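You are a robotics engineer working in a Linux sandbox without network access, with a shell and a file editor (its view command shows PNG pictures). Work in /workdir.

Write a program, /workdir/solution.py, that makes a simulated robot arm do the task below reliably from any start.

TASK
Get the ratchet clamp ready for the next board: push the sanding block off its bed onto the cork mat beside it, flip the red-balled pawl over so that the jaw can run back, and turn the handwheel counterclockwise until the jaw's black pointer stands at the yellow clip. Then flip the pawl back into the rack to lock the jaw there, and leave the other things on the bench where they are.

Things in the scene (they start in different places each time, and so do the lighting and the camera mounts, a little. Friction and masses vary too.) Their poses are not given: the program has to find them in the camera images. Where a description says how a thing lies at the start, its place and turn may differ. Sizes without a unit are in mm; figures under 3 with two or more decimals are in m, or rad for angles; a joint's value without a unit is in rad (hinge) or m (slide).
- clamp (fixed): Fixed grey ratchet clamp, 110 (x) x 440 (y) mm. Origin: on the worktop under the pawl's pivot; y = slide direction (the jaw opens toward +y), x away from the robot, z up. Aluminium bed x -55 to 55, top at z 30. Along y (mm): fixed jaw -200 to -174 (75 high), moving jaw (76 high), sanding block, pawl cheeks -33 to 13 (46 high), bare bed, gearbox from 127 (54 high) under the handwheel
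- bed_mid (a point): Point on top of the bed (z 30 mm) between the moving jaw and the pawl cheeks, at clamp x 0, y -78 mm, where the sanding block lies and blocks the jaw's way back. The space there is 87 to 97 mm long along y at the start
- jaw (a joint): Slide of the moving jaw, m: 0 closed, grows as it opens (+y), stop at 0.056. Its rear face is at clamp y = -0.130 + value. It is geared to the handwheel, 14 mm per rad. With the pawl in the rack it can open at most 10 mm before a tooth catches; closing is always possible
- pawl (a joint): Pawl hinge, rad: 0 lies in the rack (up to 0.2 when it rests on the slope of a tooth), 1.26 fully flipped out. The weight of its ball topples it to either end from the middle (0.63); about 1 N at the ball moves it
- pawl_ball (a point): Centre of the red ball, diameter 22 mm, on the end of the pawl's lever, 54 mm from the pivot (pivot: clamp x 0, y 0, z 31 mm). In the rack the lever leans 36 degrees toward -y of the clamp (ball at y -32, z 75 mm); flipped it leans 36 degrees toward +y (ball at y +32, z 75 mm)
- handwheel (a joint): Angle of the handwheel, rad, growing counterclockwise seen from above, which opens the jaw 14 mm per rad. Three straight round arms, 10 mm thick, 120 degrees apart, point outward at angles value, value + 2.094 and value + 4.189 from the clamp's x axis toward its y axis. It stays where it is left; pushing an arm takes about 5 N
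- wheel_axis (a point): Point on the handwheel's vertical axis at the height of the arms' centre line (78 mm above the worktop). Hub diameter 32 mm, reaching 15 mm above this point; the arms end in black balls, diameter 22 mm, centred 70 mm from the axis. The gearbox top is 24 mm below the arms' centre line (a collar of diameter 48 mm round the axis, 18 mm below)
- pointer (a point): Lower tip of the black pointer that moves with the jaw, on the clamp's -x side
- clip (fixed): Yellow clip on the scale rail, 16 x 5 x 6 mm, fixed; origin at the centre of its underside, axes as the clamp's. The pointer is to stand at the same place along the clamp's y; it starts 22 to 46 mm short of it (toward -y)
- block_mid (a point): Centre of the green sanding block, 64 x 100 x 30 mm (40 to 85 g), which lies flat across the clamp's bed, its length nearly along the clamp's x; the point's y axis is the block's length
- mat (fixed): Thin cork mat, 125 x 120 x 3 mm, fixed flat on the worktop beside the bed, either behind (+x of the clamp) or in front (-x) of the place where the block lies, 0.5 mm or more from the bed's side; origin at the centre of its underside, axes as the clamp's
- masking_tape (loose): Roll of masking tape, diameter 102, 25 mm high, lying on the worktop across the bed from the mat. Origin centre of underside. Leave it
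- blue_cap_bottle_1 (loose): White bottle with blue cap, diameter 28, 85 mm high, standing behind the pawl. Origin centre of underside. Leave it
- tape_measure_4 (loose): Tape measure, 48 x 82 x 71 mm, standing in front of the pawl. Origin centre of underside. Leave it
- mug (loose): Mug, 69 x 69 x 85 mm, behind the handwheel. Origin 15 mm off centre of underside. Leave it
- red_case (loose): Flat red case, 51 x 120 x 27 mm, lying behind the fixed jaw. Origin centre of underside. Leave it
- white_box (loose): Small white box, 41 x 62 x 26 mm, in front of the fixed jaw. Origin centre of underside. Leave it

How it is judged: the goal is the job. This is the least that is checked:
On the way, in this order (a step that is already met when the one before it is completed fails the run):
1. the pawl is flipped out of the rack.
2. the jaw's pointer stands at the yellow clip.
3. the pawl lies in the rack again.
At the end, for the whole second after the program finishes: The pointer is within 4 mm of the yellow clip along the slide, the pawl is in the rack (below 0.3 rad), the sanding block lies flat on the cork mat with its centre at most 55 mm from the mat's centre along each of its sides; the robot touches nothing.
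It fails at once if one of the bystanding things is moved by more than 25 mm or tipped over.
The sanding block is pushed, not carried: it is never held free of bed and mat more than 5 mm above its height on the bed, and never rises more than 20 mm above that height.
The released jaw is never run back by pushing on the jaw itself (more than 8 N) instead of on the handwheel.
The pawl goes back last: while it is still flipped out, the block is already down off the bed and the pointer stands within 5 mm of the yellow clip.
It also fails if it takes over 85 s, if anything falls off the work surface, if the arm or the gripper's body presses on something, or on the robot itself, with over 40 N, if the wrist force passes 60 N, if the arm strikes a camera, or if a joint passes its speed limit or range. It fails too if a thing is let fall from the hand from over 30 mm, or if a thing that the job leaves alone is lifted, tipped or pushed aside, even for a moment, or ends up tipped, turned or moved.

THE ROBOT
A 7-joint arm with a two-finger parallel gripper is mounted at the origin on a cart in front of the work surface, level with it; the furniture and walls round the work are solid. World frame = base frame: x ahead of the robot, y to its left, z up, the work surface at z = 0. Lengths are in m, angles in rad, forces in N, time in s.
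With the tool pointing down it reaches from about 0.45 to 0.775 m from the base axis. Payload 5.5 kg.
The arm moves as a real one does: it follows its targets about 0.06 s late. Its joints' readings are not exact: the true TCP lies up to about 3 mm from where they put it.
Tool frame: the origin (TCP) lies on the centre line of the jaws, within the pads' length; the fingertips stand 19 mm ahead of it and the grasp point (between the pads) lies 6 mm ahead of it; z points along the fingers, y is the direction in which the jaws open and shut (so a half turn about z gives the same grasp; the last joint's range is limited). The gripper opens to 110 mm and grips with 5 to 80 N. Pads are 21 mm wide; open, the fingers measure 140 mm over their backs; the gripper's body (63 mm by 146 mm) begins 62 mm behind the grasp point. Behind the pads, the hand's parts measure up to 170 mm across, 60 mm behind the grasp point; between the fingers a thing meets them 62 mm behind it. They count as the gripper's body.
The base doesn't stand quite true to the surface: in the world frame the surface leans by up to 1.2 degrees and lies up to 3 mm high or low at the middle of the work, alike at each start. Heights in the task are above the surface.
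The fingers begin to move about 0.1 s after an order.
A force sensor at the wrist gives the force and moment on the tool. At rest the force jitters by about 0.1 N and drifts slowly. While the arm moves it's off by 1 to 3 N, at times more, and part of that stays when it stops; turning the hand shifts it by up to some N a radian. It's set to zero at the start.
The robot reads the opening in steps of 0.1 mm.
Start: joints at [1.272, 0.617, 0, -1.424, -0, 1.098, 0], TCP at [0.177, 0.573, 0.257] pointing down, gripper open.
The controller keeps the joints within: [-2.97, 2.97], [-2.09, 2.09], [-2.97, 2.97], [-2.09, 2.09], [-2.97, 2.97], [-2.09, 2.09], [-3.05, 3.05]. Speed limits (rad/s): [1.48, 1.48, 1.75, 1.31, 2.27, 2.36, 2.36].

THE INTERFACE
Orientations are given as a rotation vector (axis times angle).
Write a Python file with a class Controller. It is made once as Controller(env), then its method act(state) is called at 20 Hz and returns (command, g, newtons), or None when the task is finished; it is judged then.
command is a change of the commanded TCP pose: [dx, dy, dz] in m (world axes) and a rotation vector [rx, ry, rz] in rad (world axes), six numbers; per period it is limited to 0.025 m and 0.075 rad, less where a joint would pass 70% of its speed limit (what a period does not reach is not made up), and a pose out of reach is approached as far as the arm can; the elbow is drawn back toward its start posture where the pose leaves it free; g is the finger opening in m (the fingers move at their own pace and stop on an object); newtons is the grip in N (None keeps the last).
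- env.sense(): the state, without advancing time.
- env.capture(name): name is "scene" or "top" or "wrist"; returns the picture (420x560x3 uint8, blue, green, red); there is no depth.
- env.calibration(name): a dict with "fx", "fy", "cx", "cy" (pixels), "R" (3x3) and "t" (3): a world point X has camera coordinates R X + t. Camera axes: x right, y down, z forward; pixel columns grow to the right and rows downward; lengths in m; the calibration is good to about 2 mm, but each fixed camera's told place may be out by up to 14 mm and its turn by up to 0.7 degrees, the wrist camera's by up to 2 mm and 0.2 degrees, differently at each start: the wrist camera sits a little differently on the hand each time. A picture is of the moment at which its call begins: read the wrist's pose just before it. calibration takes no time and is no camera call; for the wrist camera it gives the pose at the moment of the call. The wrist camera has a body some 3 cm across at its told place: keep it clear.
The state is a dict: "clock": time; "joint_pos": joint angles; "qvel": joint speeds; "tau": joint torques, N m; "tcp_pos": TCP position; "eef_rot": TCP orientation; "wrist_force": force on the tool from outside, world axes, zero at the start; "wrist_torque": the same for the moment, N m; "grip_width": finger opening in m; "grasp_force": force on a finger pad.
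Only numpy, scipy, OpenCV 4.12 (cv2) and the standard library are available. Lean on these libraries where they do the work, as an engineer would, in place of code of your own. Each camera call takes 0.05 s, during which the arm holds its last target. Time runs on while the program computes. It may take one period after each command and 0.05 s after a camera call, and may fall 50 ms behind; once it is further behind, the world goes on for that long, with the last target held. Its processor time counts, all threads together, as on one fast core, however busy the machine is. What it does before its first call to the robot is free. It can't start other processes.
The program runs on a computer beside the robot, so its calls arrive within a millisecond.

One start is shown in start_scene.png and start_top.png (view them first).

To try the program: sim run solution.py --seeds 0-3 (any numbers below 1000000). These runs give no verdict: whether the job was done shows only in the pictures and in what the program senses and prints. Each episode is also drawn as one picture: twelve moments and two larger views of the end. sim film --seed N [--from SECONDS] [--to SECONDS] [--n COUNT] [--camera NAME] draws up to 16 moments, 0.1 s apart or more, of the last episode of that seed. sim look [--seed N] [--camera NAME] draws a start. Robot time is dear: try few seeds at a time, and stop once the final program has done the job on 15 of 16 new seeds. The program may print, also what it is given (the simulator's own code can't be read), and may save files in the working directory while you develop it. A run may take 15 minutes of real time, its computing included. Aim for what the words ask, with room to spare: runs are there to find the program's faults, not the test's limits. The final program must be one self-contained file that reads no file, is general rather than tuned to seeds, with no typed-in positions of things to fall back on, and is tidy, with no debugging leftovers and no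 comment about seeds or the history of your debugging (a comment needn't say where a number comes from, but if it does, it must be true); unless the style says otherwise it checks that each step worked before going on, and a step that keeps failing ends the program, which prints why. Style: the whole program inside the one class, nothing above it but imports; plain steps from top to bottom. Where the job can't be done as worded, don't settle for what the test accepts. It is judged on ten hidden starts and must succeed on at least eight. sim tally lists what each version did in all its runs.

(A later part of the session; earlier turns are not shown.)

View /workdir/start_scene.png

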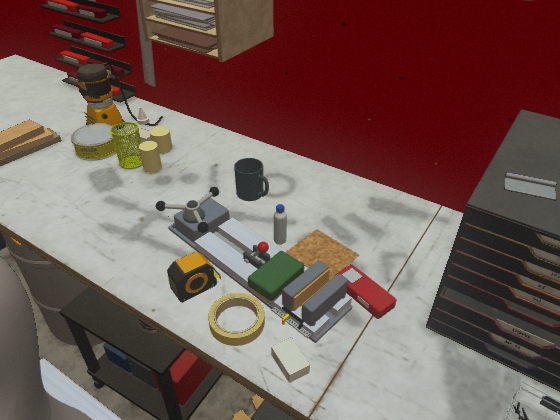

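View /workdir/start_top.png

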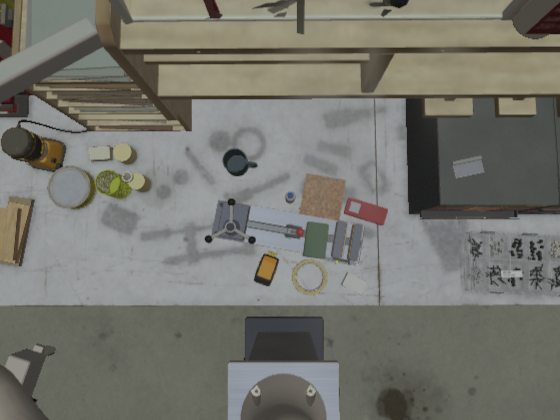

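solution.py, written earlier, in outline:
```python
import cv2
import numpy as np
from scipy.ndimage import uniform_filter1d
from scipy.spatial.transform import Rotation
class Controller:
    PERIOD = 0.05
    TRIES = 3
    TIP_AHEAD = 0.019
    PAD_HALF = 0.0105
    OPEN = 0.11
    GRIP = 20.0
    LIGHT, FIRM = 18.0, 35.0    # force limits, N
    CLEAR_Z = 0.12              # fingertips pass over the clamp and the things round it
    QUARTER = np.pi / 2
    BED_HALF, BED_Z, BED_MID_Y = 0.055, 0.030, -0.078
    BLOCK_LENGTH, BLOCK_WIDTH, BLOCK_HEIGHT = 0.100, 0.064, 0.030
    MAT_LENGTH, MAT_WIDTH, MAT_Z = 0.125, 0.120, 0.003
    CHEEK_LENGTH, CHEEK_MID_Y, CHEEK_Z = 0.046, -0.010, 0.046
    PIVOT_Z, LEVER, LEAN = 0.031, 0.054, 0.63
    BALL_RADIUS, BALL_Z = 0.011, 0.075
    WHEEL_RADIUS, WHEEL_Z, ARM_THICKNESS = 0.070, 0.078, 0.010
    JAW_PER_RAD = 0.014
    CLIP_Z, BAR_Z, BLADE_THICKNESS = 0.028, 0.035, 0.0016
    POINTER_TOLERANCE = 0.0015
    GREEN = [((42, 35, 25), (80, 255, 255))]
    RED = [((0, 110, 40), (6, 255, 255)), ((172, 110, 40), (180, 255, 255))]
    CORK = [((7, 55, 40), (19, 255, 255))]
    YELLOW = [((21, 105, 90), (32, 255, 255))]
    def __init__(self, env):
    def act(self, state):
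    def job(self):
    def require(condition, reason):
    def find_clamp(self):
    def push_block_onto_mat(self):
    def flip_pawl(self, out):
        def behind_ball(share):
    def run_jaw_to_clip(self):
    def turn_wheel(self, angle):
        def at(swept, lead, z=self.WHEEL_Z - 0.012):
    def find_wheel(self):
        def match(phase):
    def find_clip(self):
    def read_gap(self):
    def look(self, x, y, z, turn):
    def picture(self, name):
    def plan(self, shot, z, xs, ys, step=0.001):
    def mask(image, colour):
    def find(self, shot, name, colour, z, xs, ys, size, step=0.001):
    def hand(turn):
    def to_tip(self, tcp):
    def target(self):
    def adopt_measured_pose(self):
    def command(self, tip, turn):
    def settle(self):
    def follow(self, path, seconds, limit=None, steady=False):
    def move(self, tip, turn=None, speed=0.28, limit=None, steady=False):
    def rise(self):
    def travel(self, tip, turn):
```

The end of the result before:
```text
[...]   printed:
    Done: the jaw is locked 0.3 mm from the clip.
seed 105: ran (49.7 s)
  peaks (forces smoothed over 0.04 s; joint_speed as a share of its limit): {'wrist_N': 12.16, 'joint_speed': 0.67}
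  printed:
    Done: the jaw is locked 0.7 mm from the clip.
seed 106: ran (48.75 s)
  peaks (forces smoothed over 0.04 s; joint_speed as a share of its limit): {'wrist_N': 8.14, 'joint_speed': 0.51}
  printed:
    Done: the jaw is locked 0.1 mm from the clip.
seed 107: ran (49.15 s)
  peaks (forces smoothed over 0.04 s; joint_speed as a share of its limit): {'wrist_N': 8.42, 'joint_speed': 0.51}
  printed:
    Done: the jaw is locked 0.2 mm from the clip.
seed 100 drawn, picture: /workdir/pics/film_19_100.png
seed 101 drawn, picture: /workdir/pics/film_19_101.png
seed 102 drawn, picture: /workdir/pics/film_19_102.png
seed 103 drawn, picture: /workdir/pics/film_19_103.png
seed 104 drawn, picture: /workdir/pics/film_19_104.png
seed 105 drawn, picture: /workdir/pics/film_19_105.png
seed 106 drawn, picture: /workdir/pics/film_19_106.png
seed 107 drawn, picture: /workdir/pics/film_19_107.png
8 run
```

```bash
cd /workdir; sim run solution.py --seeds 108-115; python3 -c "
import cv2,numpy as np,glob
for k,r in enumerate([range(100,108),range(108,116)]):
    t=[]
    for s in r:
        im=cv2.imread(sorted(glob.glob(f'pics/film_*_{s}.png'))[-1])
        z=lambda a:cv2.resize(a,(300,300),interpolation=cv2.INTER_CUBIC)
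        c=np.hstack([cv2.resize(im[55:205,65:235],(340,300),interpolation=cv2.INTER_CUBIC),cv2.resize(im[505:655,965:1135],(340,300),interpolation=cv2.INTER_CUBIC),cv2.resize(im[675:875,260:420],(240,300))])
        cv2.putText(c,str(s),(5,20),0,.7,(0,255,255),2); t.append(c)
    cv2.imwrite(f'e{k}.png',np.vstack([np.hstack(t[i:i+2]) for i in range(0,8,2)]))
"; sim tally
```

View /workdir/e0.png

View /workdir/e1.png

```text
seed 108: ran (48.85 s)
  peaks (forces smoothed over 0.04 s; joint_speed as a share of its limit): {'wrist_N': 10.02, 'joint_speed': 0.65}
  printed:
    Done: the jaw is locked 0.2 mm from the clip.
seed 109: ran (49.45 s)
  peaks (forces smoothed over 0.04 s; joint_speed as a share of its limit): {'wrist_N': 11.34, 'joint_speed': 0.52}
  printed:
    Done: the jaw is locked 1.2 mm from the clip.
seed 110: ran (49.2 s)
  peaks (forces smoothed over 0.04 s; joint_speed as a share of its limit): {'wrist_N': 7.68, 'joint_speed': 0.51}
  printed:
    Done: the jaw is locked 0.2 mm from the clip.
seed 111: ran (26.25 s)
  peaks (forces smoothed over 0.04 s; joint_speed as a share of its limit): {'wrist_N': 10.07, 'joint_speed': 0.51}
  printed:
    Stopped: cannot see the yellow clip.
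seed 112: ran (48.3 s)
  peaks (forces smoothed over 0.04 s; joint_speed as a share of its limit): {'wrist_N': 9.89, 'joint_speed': 0.54}
  printed:
    Done: the jaw is locked 0.7 mm from the clip.
seed 113: ran (49.0 s)
  peaks (forces smoothed over 0.04 s; joint_speed as a share of its limit): {'wrist_N': 8.64, 'joint_speed': 0.52}
  printed:
    Done: the jaw is locked 0.2 mm from the clip.
seed 114: ran (49.15 s)
  peaks (forces smoothed over 0.04 s; joint_speed as a share of its limit): {'wrist_N': 8.2, 'joint_speed': 0.7}
  printed:
    Done: the jaw is locked 0.1 mm from the clip.
seed 115: ran (48.95 s)
  peaks (forces smoothed over 0.04 s; joint_speed as a share of its limit): {'wrist_N': 10.96, 'joint_speed': 0.51}
  printed:
    Done: the jaw is locked 0.1 mm from the clip.
seed 108 drawn, picture: /workdir/pics/film_27_108.png
seed 109 drawn, picture: /workdir/pics/film_27_109.png
seed 110 drawn, picture: /workdir/pics/film_27_110.png
seed 111 drawn, picture: /workdir/pics/film_27_111.png
seed 112 drawn, picture: /workdir/pics/film_27_112.png
seed 113 drawn, picture: /workdir/pics/film_27_113.png
seed 114 drawn, picture: /workdir/pics/film_27_114.png
seed 115 drawn, picture: /workdir/pics/film_27_115.png
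8 run
version 1, p0.py: 1 runs, on seeds 0; peak wrist force 0 N, highest fall 0 mm, largest shift of a thing to be left alone 0 mm
version 2, p1.py: 2 runs, on seeds 0-1; peak wrist force 3 N, highest fall 0 mm, largest shift of a thing to be left alone 0 mm
version 3, p2.py: 2 runs, on seeds 0-1; peak wrist force 19 N, highest fall 3 mm, largest shift of a thing to be left alone 0 mm
version 4, dbg.py: 2 runs, on seeds 0-1; peak wrist force 10 N, highest fall 2 mm, largest shift of a thing to be left alone 0 mm
version 5, dbg.py: 4 runs, on seeds 1-4; peak wrist force 10 N, highest fall 4 mm, largest shift of a thing to be left alone 0 mm
version 6, solution.py as it stands: 16 runs, on seeds 100-115; peak wrist force 14 N, highest fall 4 mm, largest shift of a thing to be left alone 1 mm
```

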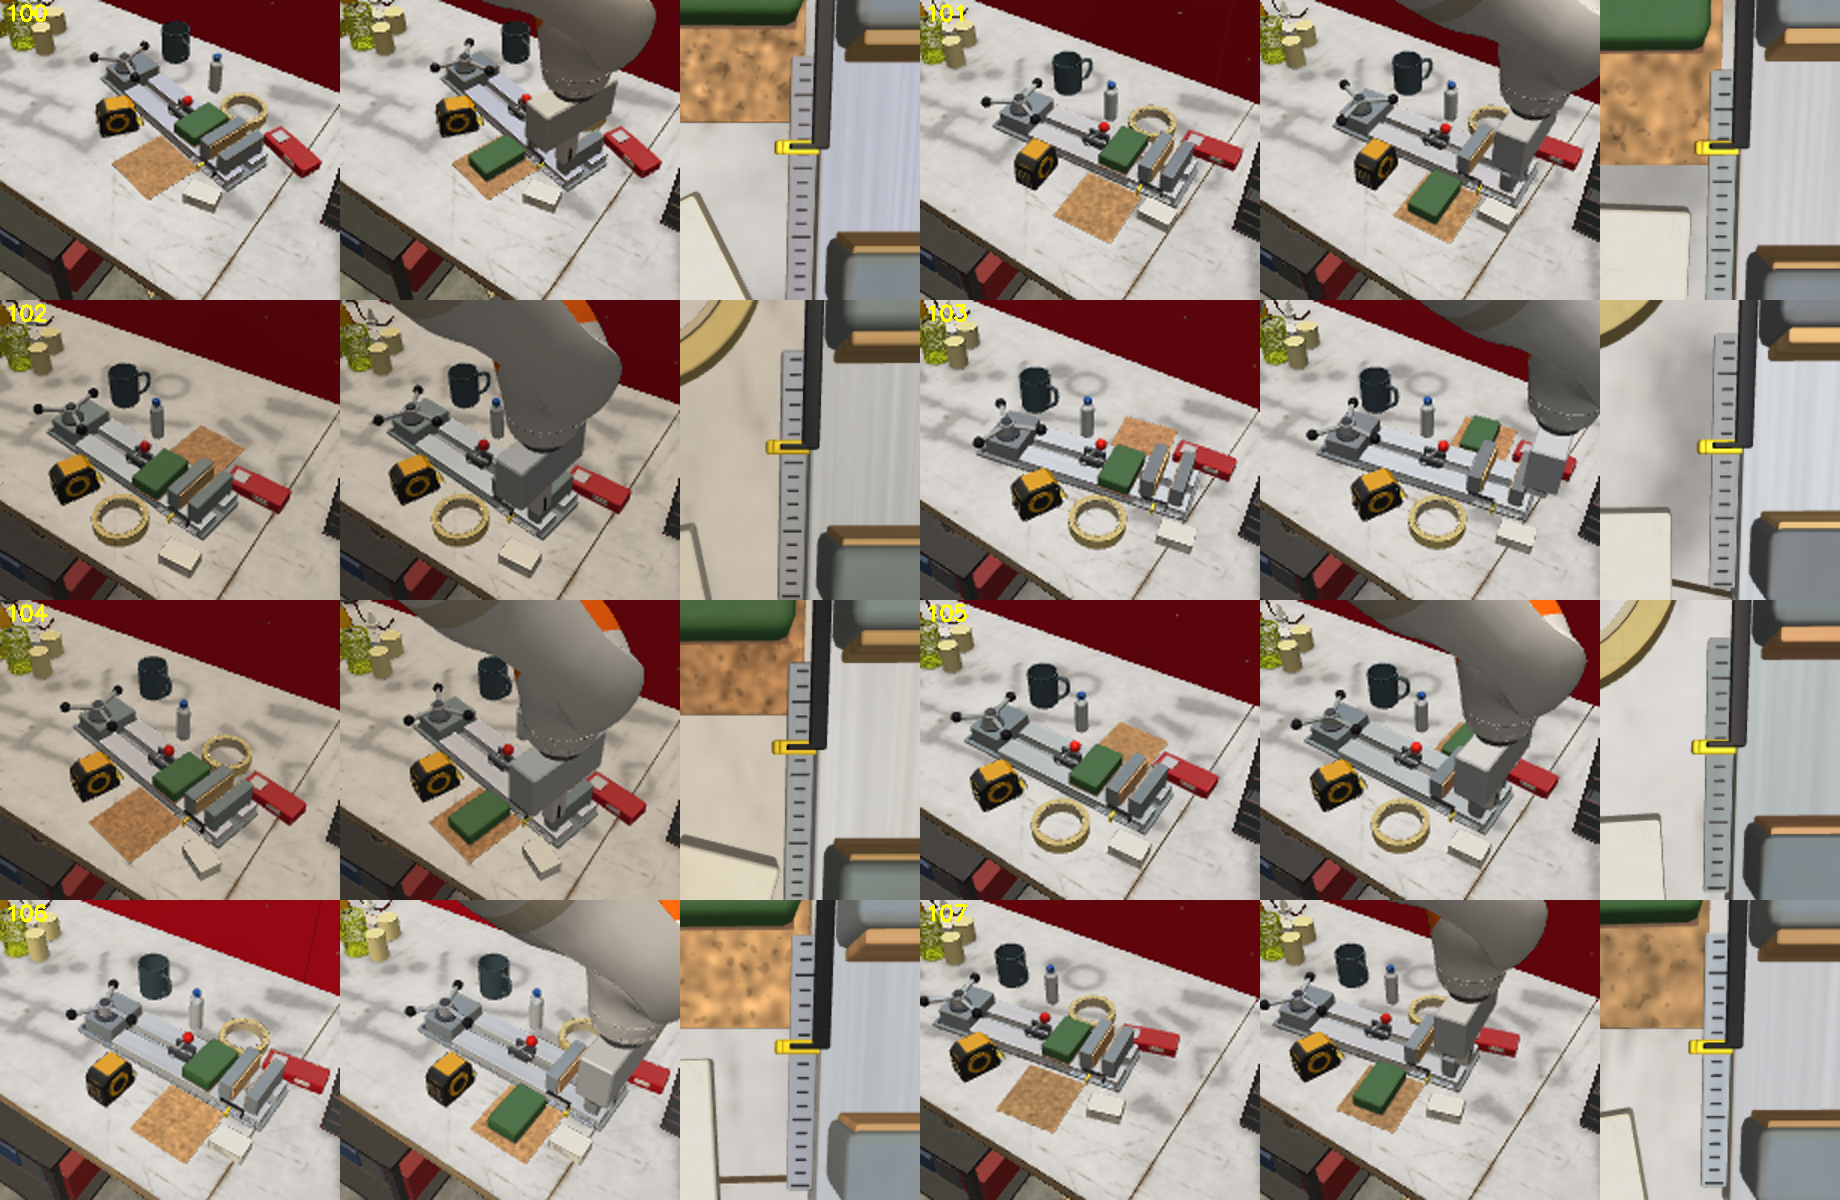

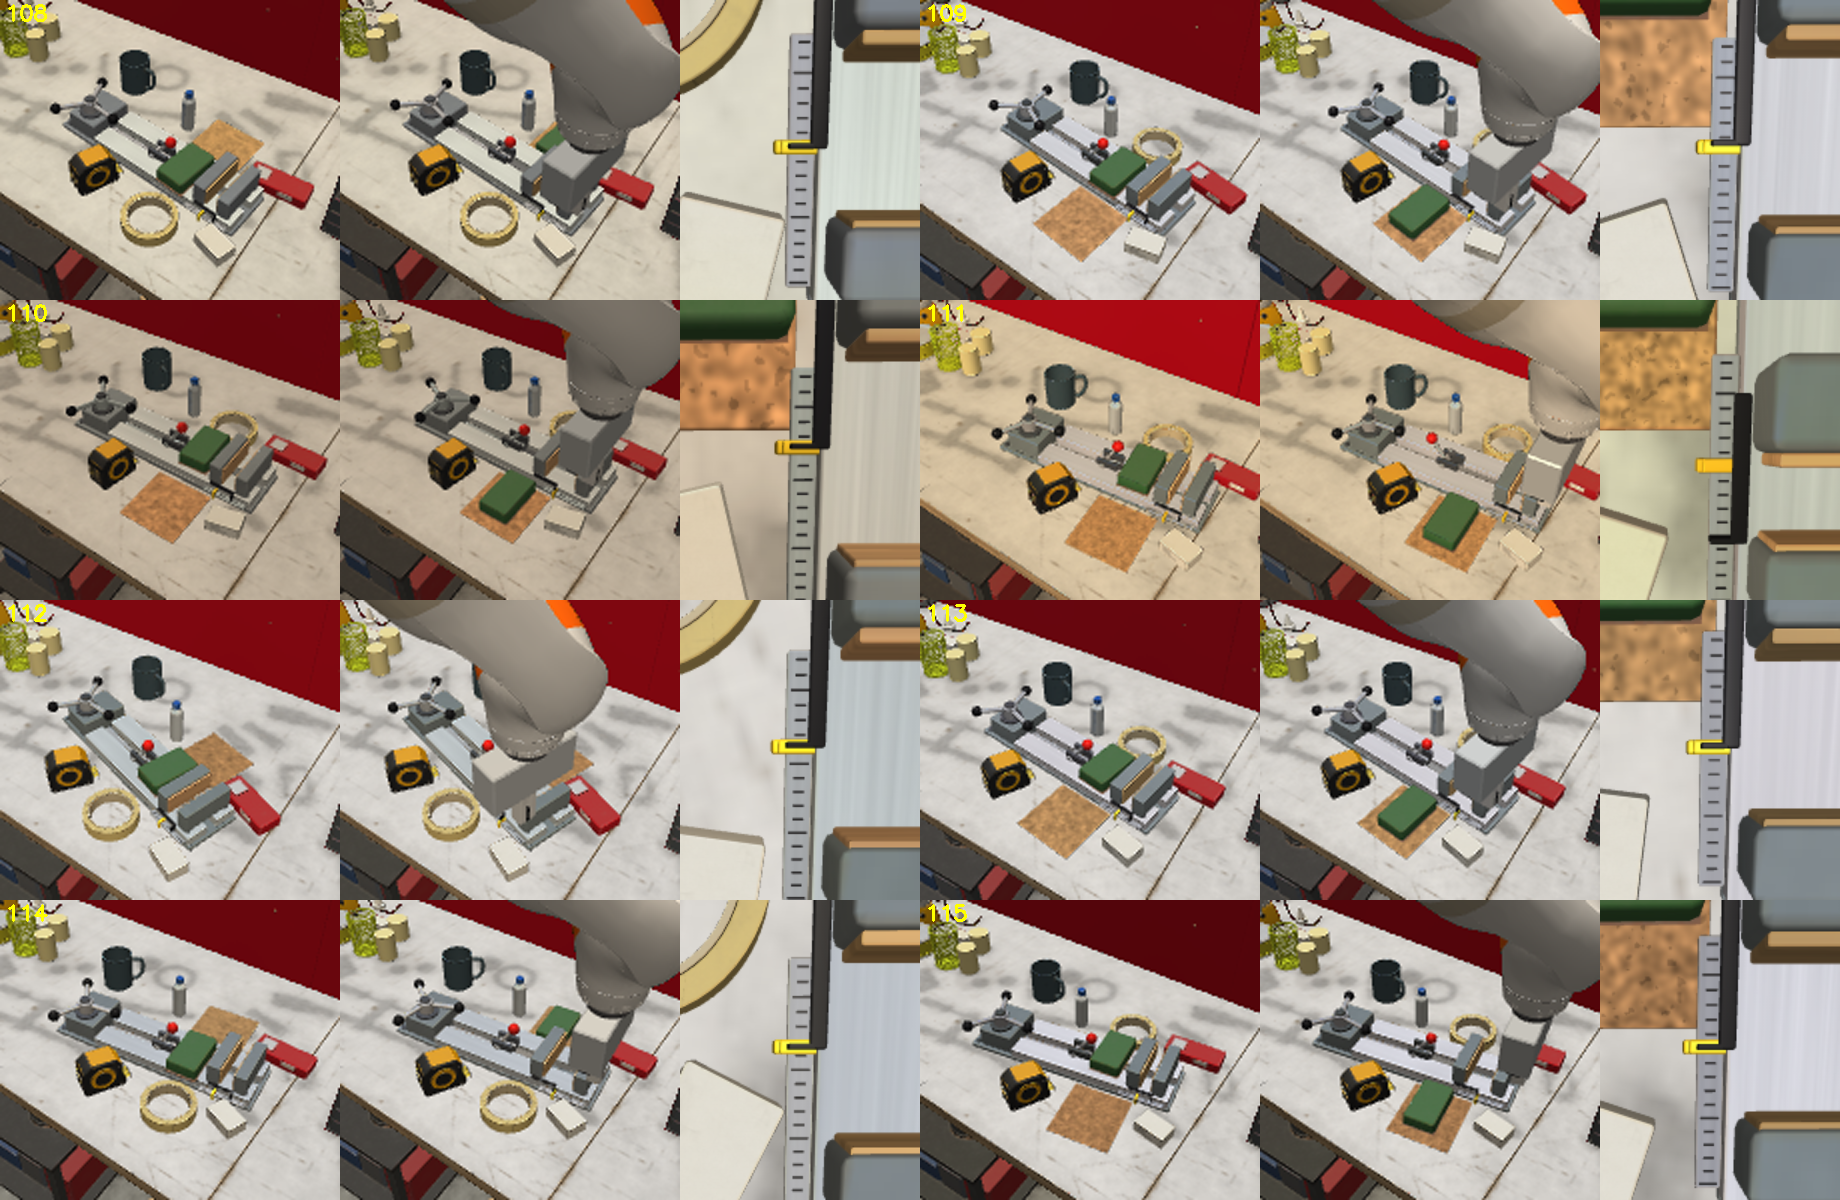

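```bash
cd /workdir; cat > an6.py <<'E'
import cv2,numpy as np,glob
for s in range(100,116):
    im=cv2.imread(sorted(glob.glob(f'pics/film_*_{s}.png'))[-1])[675:,:600]
    px=im[::6,::6].reshape(-1,3).astype(float); g=px.sum(1); w=np.median(px[g>=np.percentile(g,60)],0)
    h=cv2.cvtColor(cv2.multiply(im,(*(170/w),0)),cv2.COLOR_BGR2HSV)
    r=h[88:118,315:345].reshape(-1,3); k=r[(r[:,1]>125)&(r[:,2]>150)&(r[:,0]>16)]
    c=h[50:75,200:300].reshape(-1,3); c=c[(c[:,1]>60)&(c[:,0]<30)]
    print(s,w,'clip',np.percentile(k,[10,50,90],axis=0).T.round().tolist(),'cork',np.percentile(c,[2,50,98],axis=0).T.round().tolist() if len(c)>1500 else '')
E
python3 an6.py; sim film --seed 111 --from 24 --to 26 --n 2 --camera wrist; sim film --seed 100 --from 0 --to 50 --n 2 --camera top; python3 -c "
import cv2,glob
for f in glob.glob('pics/part*'): print(f,cv2.imread(f).shape)"
```

```text
100 [206. 211. 215.] clip [[23.0, 28.0, 31.0], [175.0, 196.0, 222.0], [157.0, 195.0, 205.0]] cork [[15.0, 15.0, 16.0], [121.0, 123.0, 125.0], [115.0, 145.0, 176.0]]
101 [203. 207. 210.] clip [[23.0, 28.0, 31.0], [185.0, 196.0, 219.0], [173.0, 205.0, 209.0]] cork [[15.0, 16.0, 16.0], [122.0, 123.0, 125.0], [124.0, 150.0, 179.0]]
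102 [168. 183. 192.] clip [[25.0, 25.0, 26.0], [160.0, 197.0, 207.0], [159.0, 185.0, 212.0]] cork 
103 [203. 208. 210.] clip [[24.0, 29.0, 30.0], [181.0, 191.0, 218.0], [163.0, 204.0, 208.0]] cork 
104 [175. 191. 202.] clip [[25.0, 25.0, 26.0], [196.0, 203.0, 214.0], [162.0, 196.0, 209.0]] cork [[14.0, 15.0, 15.0], [119.0, 121.0, 123.0], [109.0, 138.0, 173.0]]
105 [203. 208. 211.] clip [[25.0, 30.0, 31.0], [179.0, 186.0, 219.0], [159.0, 193.0, 208.0]] cork 
106 [201. 206. 209.] clip [[24.0, 26.0, 27.0], [210.0, 213.0, 218.0], [171.0, 204.0, 207.0]] cork [[15.0, 16.0, 16.0], [122.0, 124.0, 126.0], [128.0, 158.0, 195.0]]
107 [205. 210. 213.] clip [[23.0, 28.0, 30.0], [197.0, 203.0, 219.0], [152.0, 193.0, 204.0]] cork [[15.0, 16.0, 16.0], [115.0, 117.0, 119.0], [104.0, 138.0, 164.0]]
108 [196. 211. 212.] clip [[24.0, 25.0, 27.0], [165.0, 196.0, 209.0], [160.0, 195.0, 204.0]] cork 
109 [206. 209. 211.] clip [[24.0, 29.0, 30.0], [171.0, 179.0, 219.0], [155.0, 198.0, 207.0]] cork [[14.0, 15.0, 15.0], [124.0, 126.0, 128.0], [114.0, 143.0, 174.0]]
110 [172. 193. 207.] clip [[24.0, 24.0, 25.0], [208.0, 211.0, 213.0], [164.0, 188.0, 208.0]] cork [[14.0, 14.0, 15.0], [124.0, 126.0, 128.0], [115.0, 154.0, 184.0]]
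111 [174. 206. 209.] clip [[22.0, 22.0, 22.0], [213.0, 215.0, 218.0], [177.0, 205.0, 207.0]] cork [[15.0, 15.0, 16.0], [124.0, 126.0, 128.0], [116.0, 152.0, 188.0]]
112 [203. 208. 212.] clip [[25.0, 30.0, 31.0], [200.0, 209.0, 217.0], [190.0, 204.0, 207.0]] cork 
113 [206. 209. 212.] clip [[25.0, 28.0, 31.0], [174.0, 188.0, 220.0], [155.0, 193.0, 207.0]] cork [[15.0, 16.0, 16.0], [122.0, 125.0, 130.0], [95.0, 144.0, 168.0]]
114 [203. 209. 212.] clip [[24.0, 29.0, 31.0], [168.0, 192.0, 220.0], [160.0, 201.0, 207.0]] cork [[19.0, 23.0, 23.0], [78.0, 97.0, 126.0], [60.0, 168.0, 171.0]]
115 [204. 209. 211.] clip [[23.0, 28.0, 30.0], [182.0, 197.0, 221.0], [172.0, 203.0, 207.0]] cork [[14.0, 14.0, 15.0], [126.0, 129.0, 131.0], [98.0, 130.0, 158.0]]
picture: /workdir/pics/part_3_111.png
picture: /workdir/pics/part_4_100.png
pics/part_4_100.png (450, 1200, 3)
pics/part_3_111.png (450, 1200, 3)
pics/part_0_0.png (900, 1200, 3)
pics/part_1_4.png (675, 1200, 3)
pics/part_2_4.png (675, 1200, 3)
```

```bash
cd /workdir; for s in $(seq 100 115); do sim film --seed $s --from 0 --to 42 --n 2 --camera top; done >/dev/null; python3 -c "
import cv2,glob,numpy as np,os
t=[]
for s in range(100,116):
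    im=cv2.imread(max(glob.glob(f'pics/part_*_{s}.png'),key=os.path.getmtime)); a,b=im[:,:600],im[:,600:]
    d=np.clip(cv2.absdiff(a,b).astype(int)*8+a//5,0,255).astype('uint8')[120:330,170:450]
    d=cv2.resize(d,None,fx=1.6,fy=1.6); cv2.putText(d,str(s),(5,20),0,.7,(0,255,255),2); t.append(d)
cv2.imwrite('m.png',np.vstack([np.hstack(t[i:i+4]) for i in range(0,16,4)]))"
```

View /workdir/m.png

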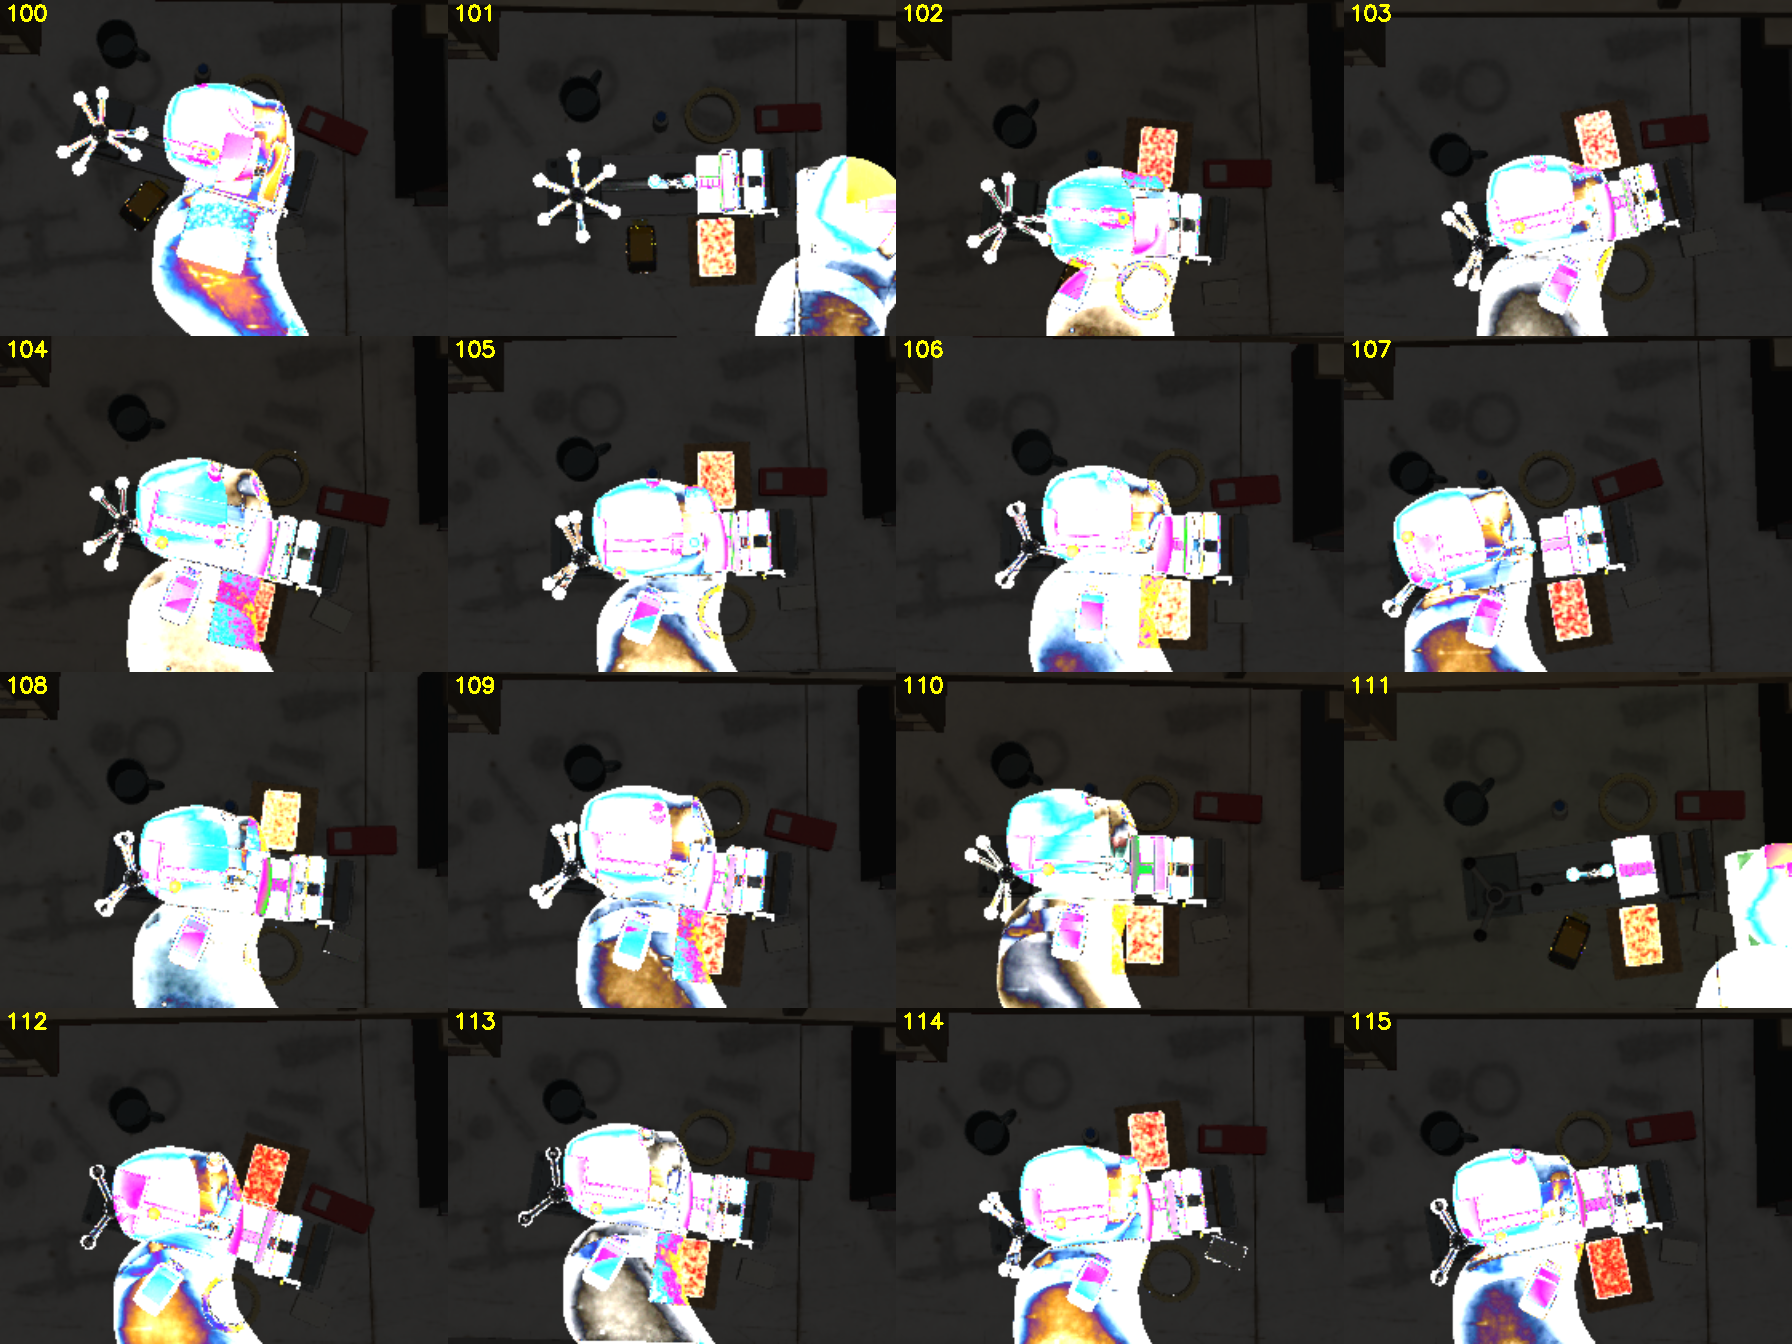

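```bash
cd /workdir; cat > an7.py <<'E'
import subprocess,cv2,numpy as np
for t in (2,4,8,12,19,22,28,32,36,42,45):
    f=subprocess.run(f'sim film --seed 114 --from 0 --to {t} --n 2 --camera top',shell=True,capture_output=True,text=True).stdout.split()[-1]
    im=cv2.imread(f); d=cv2.absdiff(im[:,:600],im[:,600:])[258:285,362:398]
    print(t,int((d.max(2)>3).sum()),int(d.max()))
E
python3 an7.py
```

```text
2 0 0
4 74 125
8 634 173
12 874 216
19 598 151
22 2 37
28 2 37
32 2 37
36 86 152
42 86 152
45 86 152
```

```bash
cd /workdir; sed -i 's/for t in (.*):/for t in (32.5,33,33.5,34,34.5,35,35.5):/' an7.py; python3 an7.py; python3 - <<'E'
import subprocess,cv2,numpy as np
o=[]
for a,b in ((32,33),(34,35)):
    f=subprocess.run(f'sim film --seed 114 --from {a} --to {b} --n 2 --camera scene',shell=True,capture_output=True,text=True).stdout.split()[-1]
    im=cv2.imread(f); o.append(np.hstack([cv2.resize(im[230:380,k+220:k+420],None,fx=3.5,fy=3.5,interpolation=cv2.INTER_CUBIC) for k in (0,600)]))
cv2.imwrite('m.png',np.vstack(o))
E
```

View /workdir/m.png

```text
32.5 9 50
33 14 147
33.5 18 165
34 75 147
34.5 81 146
35 86 152
35.5 87 152
```

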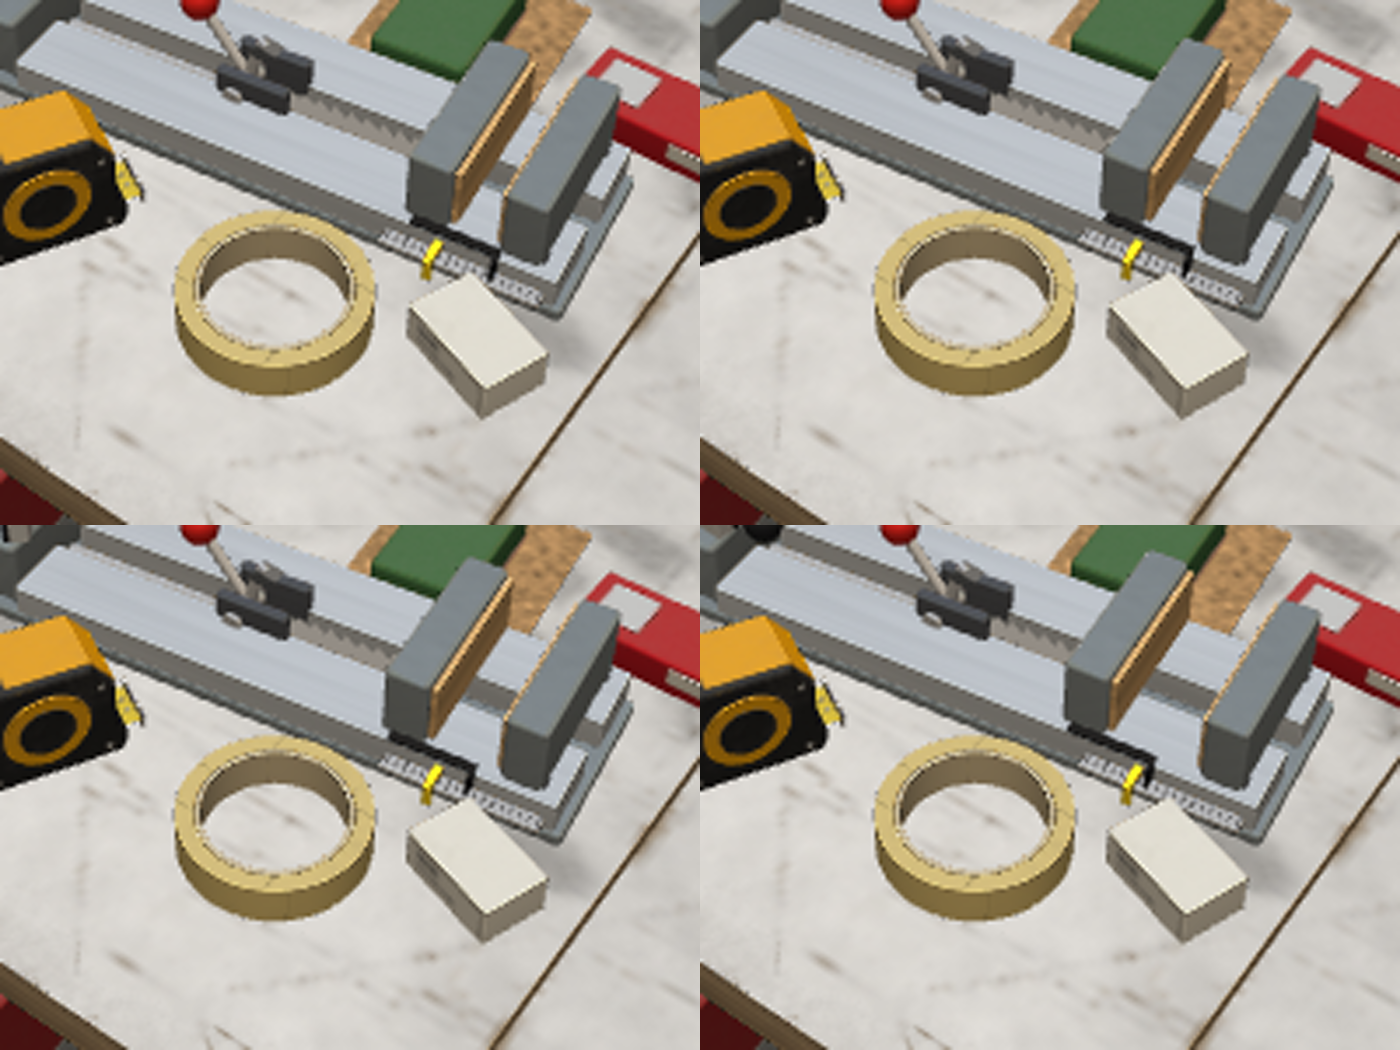

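```bash
cd /workdir; cat > an8.py <<'E'
import pickle,glob,numpy as np
from solution import *
class C(Controller):
    def __init__(s): pass
    def look(s,*a):
        return s.shot
        yield
c=C()
for f in sorted(glob.glob('d/r_*.pkl')):
    for nm,P,im,c.origin,ax,t in pickle.load(open(f,'rb'))[6:7]:
        c.axes=Rotation.from_rotvec(ax); c.shot=(im,P)
    L=pickle.load(open(f,'rb'))
    for nm,P,im,c.origin,ax,t in L:
        c.axes=Rotation.from_rotvec(ax); cam=c.axes.inv().apply(-np.linalg.solve(P[:,:3],P[:,3])-c.origin); c.shot=(im,P)
        if abs(cam[0]+.085)<.003 and cam[1]<-.11:
            try: next(c.find_clip())
            except StopIteration as e: print(f,np.round(e.value*1e3,2))
            break
E
python3 an8.py
sed -i 's/    YELLOW = .*/    YELLOW = [((21, 105, 90), (32, 255, 255)), ((15, 145, 90), (21, 255, 255))]/' solution.py
echo; python3 an8.py; sim run solution.py --seeds 111; sim tally | tail -2
```

```text
d/r_52822.pkl [ -71.88 -145.75]
d/r_55739.pkl [ -74.38 -147.25]
d/r_56285.pkl [ -73.38 -141.25]
d/r_57674.pkl [ -74.63 -148.87]
d/r_59022.pkl [ -72.13 -143.62]

d/r_52822.pkl [ -71.88 -145.75]
d/r_55739.pkl [ -74.38 -147.25]
d/r_56285.pkl [ -73.38 -141.25]
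d/r_57674.pkl [ -74.63 -148.87]
d/r_59022.pkl [ -72.13 -143.62]
seed 111: ran (48.65 s)
  peaks (forces smoothed over 0.04 s; joint_speed as a share of its limit): {'wrist_N': 10.07, 'joint_speed': 0.51}
  printed:
    Done: the jaw is locked 0.2 mm from the clip.
seed 111 drawn, picture: /workdir/pics/film_28_111.png
1 run
version 6, solution.py: 16 runs, on seeds 100-115; peak wrist force 14 N, highest fall 4 mm, largest shift of a thing to be left alone 1 mm
version 7, solution.py as it stands: 1 runs, on seeds 111; peak wrist force 10 N, highest fall 4 mm, largest shift of a thing to be left alone 0 mm
```

View /workdir/pics/film_28_111.png

```bash
cd /workdir; rm -rf an*.py p0.py p1.py p2.py base.py dbg*.py mont.py m.png m2.png e0.png e1.png d __pycache__; ls; sed -n 1,150p solution.py
```

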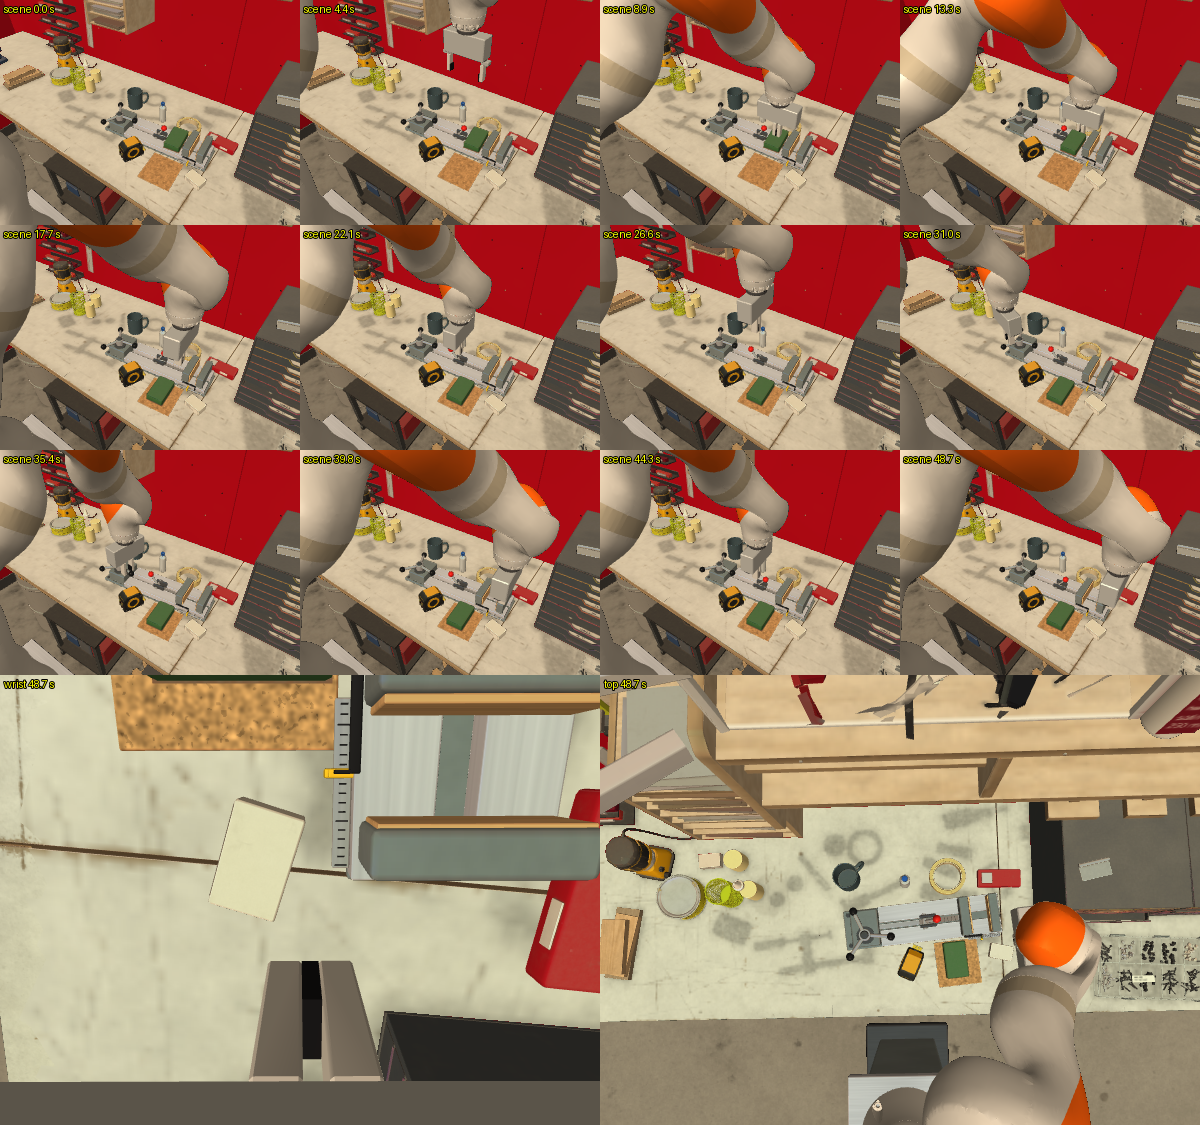

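```text
pics
solution.py
start_scene.png
start_top.png
import cv2
import numpy as np
from scipy.ndimage import uniform_filter1d
from scipy.spatial.transform import Rotation


class Controller:
    """Clears the ratchet clamp, runs its jaw back to the clip and locks it there.

    The steps are generators that yield one command per period. Places are in m, in the
    clamp's frame once that is found (the world's before). The hand always points down:
    `tip` is the middle of the fingertips, and `turn` is the hand's angle about z, which is
    zero with the fingers opening along y and the wrist camera on the +x side.
    """

    PERIOD = 0.05
    TRIES = 3

    # Hand
    TIP_AHEAD = 0.019
    PAD_HALF = 0.0105
    OPEN = 0.11
    GRIP = 20.0
    LIGHT, FIRM = 18.0, 35.0    # force limits, N
    CLEAR_Z = 0.12              # fingertips pass over the clamp and the things round it
    QUARTER = np.pi / 2

    # Clamp, block and mat
    BED_HALF, BED_Z, BED_MID_Y = 0.055, 0.030, -0.078
    BLOCK_LENGTH, BLOCK_WIDTH, BLOCK_HEIGHT = 0.100, 0.064, 0.030
    MAT_LENGTH, MAT_WIDTH, MAT_Z = 0.125, 0.120, 0.003
    CHEEK_LENGTH, CHEEK_MID_Y, CHEEK_Z = 0.046, -0.010, 0.046
    PIVOT_Z, LEVER, LEAN = 0.031, 0.054, 0.63
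    BALL_RADIUS, BALL_Z = 0.011, 0.075
    WHEEL_RADIUS, WHEEL_Z, ARM_THICKNESS = 0.070, 0.078, 0.010
    JAW_PER_RAD = 0.014
    CLIP_Z, BAR_Z, BLADE_THICKNESS = 0.028, 0.035, 0.0016
    POINTER_TOLERANCE = 0.0015

    # Colours as (low, high) HSV ranges in a white-balanced picture
    GREEN = [((42, 35, 25), (80, 255, 255))]
    RED = [((0, 110, 40), (6, 255, 255)), ((172, 110, 40), (180, 255, 255))]
    CORK = [((7, 55, 40), (19, 255, 255))]
    YELLOW = [((21, 105, 90), (32, 255, 255)), ((15, 145, 90), (21, 255, 255))]

    def __init__(self, env):
        self.env = env
        self.state = env.sense()
        self.origin, self.axes = np.zeros(3), Rotation.identity()
        self.opening = self.OPEN
        self.clip = None
        self.adopt_measured_pose()
        self.steps = self.job()

    def act(self, state):
        self.state = state
        return next(self.steps, None)

    # ------------------------------------------------------------------ the job

    def job(self):
        try:
            yield from self.find_clamp()
            yield from self.push_block_onto_mat()
            yield from self.flip_pawl(out=True)
            yield from self.run_jaw_to_clip()
            yield from self.flip_pawl(out=False)
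            gap = yield from self.read_gap()
            self.require(abs(gap) < 0.003, "the jaw moved off the clip as it was locked")
            print(f"Done: the jaw is locked {abs(gap) * 1000:.1f} mm from the clip.")
        except RuntimeError as reason:
            print(f"Stopped: {reason}.")
        yield from self.rise()
        yield from self.settle()

    @staticmethod
    def require(condition, reason):
        if not condition:
            raise RuntimeError(reason)

    def find_clamp(self):
        """Sets the clamp's frame: roughly from the top camera, then from the wrist camera."""
        block_top = self.BED_Z + self.BLOCK_HEIGHT
        block, _ = self.find(self.picture("top"), "the sanding block", self.GREEN, block_top,
                             (0.35, 0.85), (-0.4, 0.4), (self.BLOCK_LENGTH, self.BLOCK_WIDTH))
        shot = yield from self.look(block[0] + 0.10, block[1] + 0.09, 0.42, 0.0)
        ball, _ = self.find(shot, "the pawl's ball", self.RED, self.BALL_Z,
                            block[0] + np.array([-0.1, 0.1]), block[1] + np.array([-0.06, 0.14]),
                            (2 * self.BALL_RADIUS, 2 * self.BALL_RADIUS))

        # The long edges of the bare bed and its groove give the slide's direction.
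        bed = self.plan(shot, self.BED_Z, ball[0] + np.array([-0.1, 0.1]), ball[1] + np.array([0, 0.17]))
        lines = cv2.createLineSegmentDetector().detect(cv2.cvtColor(bed, cv2.COLOR_BGR2GRAY))[0]
        self.require(lines is not None, "cannot see the bed's edges")
        dx, dy = (lines[:, 0, 2:] - lines[:, 0, :2]).T
        along = abs(dy) > np.maximum(50, abs(dx))
        self.require(along.sum() >= 2, "cannot see the bed's edges")
        self.axes = Rotation.from_euler("z", np.median(np.arctan(-dx[along] / dy[along])))
        self.origin = np.r_[ball, 0] + self.axes.apply([0, self.LEVER * np.sin(self.LEAN), 0])

        # The pawl may rest on a tooth, so the dark cheek, not the ball, fixes the origin's y.
        shot = yield from self.look(0.08, -0.03, 0.36, 0.0)
        cheek = self.plan(shot, self.CHEEK_Z, (0.011, 0.017), (-0.05, 0.03)).mean(axis=(1, 2))
        middle = -0.05 + 0.001 * np.argmin(uniform_filter1d(cheek, round(self.CHEEK_LENGTH * 1000)))
        self.require(abs(middle - self.CHEEK_MID_Y) < 0.016, "cannot see the pawl's cheeks")
        self.origin += self.axes.apply([0, middle - self.CHEEK_MID_Y, 0])

    def push_block_onto_mat(self):
        block_top = self.BED_Z + self.BLOCK_HEIGHT
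        block_size = (self.BLOCK_LENGTH, self.BLOCK_WIDTH)
        span = self.BED_MID_Y + np.array([-0.09, 0.09])
        shot = yield from self.look(0.09, -0.06, 0.40, 0.0)
        block, _ = self.find(shot, "the sanding block", self.GREEN, block_top, (-0.1, 0.1), span, block_size)
        front, behind = (
            self.mask(self.plan(shot, self.MAT_Z, xs, self.BED_MID_Y + np.array([-0.04, 0.04])), self.CORK).mean()
            for xs in ((-0.16, -0.09), (0.08, 0.15)))
        self.require(abs(front - behind) > 100, "cannot tell on which side the mat lies")
        side = 1 if behind > front else -1

        # The fingertips must skim the bed, so its height is felt on top of the block.
        self.opening = 0.0
        yield from self.travel([*block, block_top + 0.009], 0.0)
        felt = yield from self.touch_down(block_top - 0.014)
        self.origin[2] += felt - block_top
        yield from self.move([*block, block_top + 0.012])

        # The stroke ends just past the bed's edge, where the block's rear end has dropped,
        # and drifts a little toward +y to keep the block off the end of the scale rail.
        start_x = block[0] - side * (self.BLOCK_LENGTH / 2 + self.PAD_HALF + 0.010)
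        end_x, end_y = side * (self.BED_HALF + 0.006), self.BED_MID_Y + 0.004
        push_z = self.BED_Z + 0.004
        yield from self.move([start_x, block[1], block_top + 0.012], speed=0.15)
        yield from self.settle()
        for _ in range(self.TRIES):
            yield from self.move([start_x, block[1], push_z], speed=0.06, limit=self.LIGHT)
            yield from self.move([end_x, end_y, push_z], speed=0.07, limit=self.LIGHT, steady=True)
            yield from self.move([end_x - side * 0.008, end_y, push_z + 0.002], speed=0.04)

            shot = yield from self.look(side * 0.095, self.BED_MID_Y + 0.03, 0.30, self.QUARTER)
            xs = sorted((-side * 0.03, side * 0.22))
            centre, (_, width) = self.find(shot, "the sanding block", self.GREEN,
                                           self.MAT_Z + self.BLOCK_HEIGHT, xs, span, block_size)
            mat, _ = self.find(shot, "the mat", self.CORK + self.GREEN, self.MAT_Z, xs, span,
                               (self.MAT_LENGTH, self.MAT_WIDTH))
            # An end still propped up is nearer the camera and looks too wide.
            if width < self.BLOCK_WIDTH + 0.001 and np.all(abs(centre - mat) < 0.04):
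                return
            yield from self.travel([start_x, block[1], block_top + 0.012], 0.0)
        raise RuntimeError("the sanding block does not come to lie flat on the mat")
```

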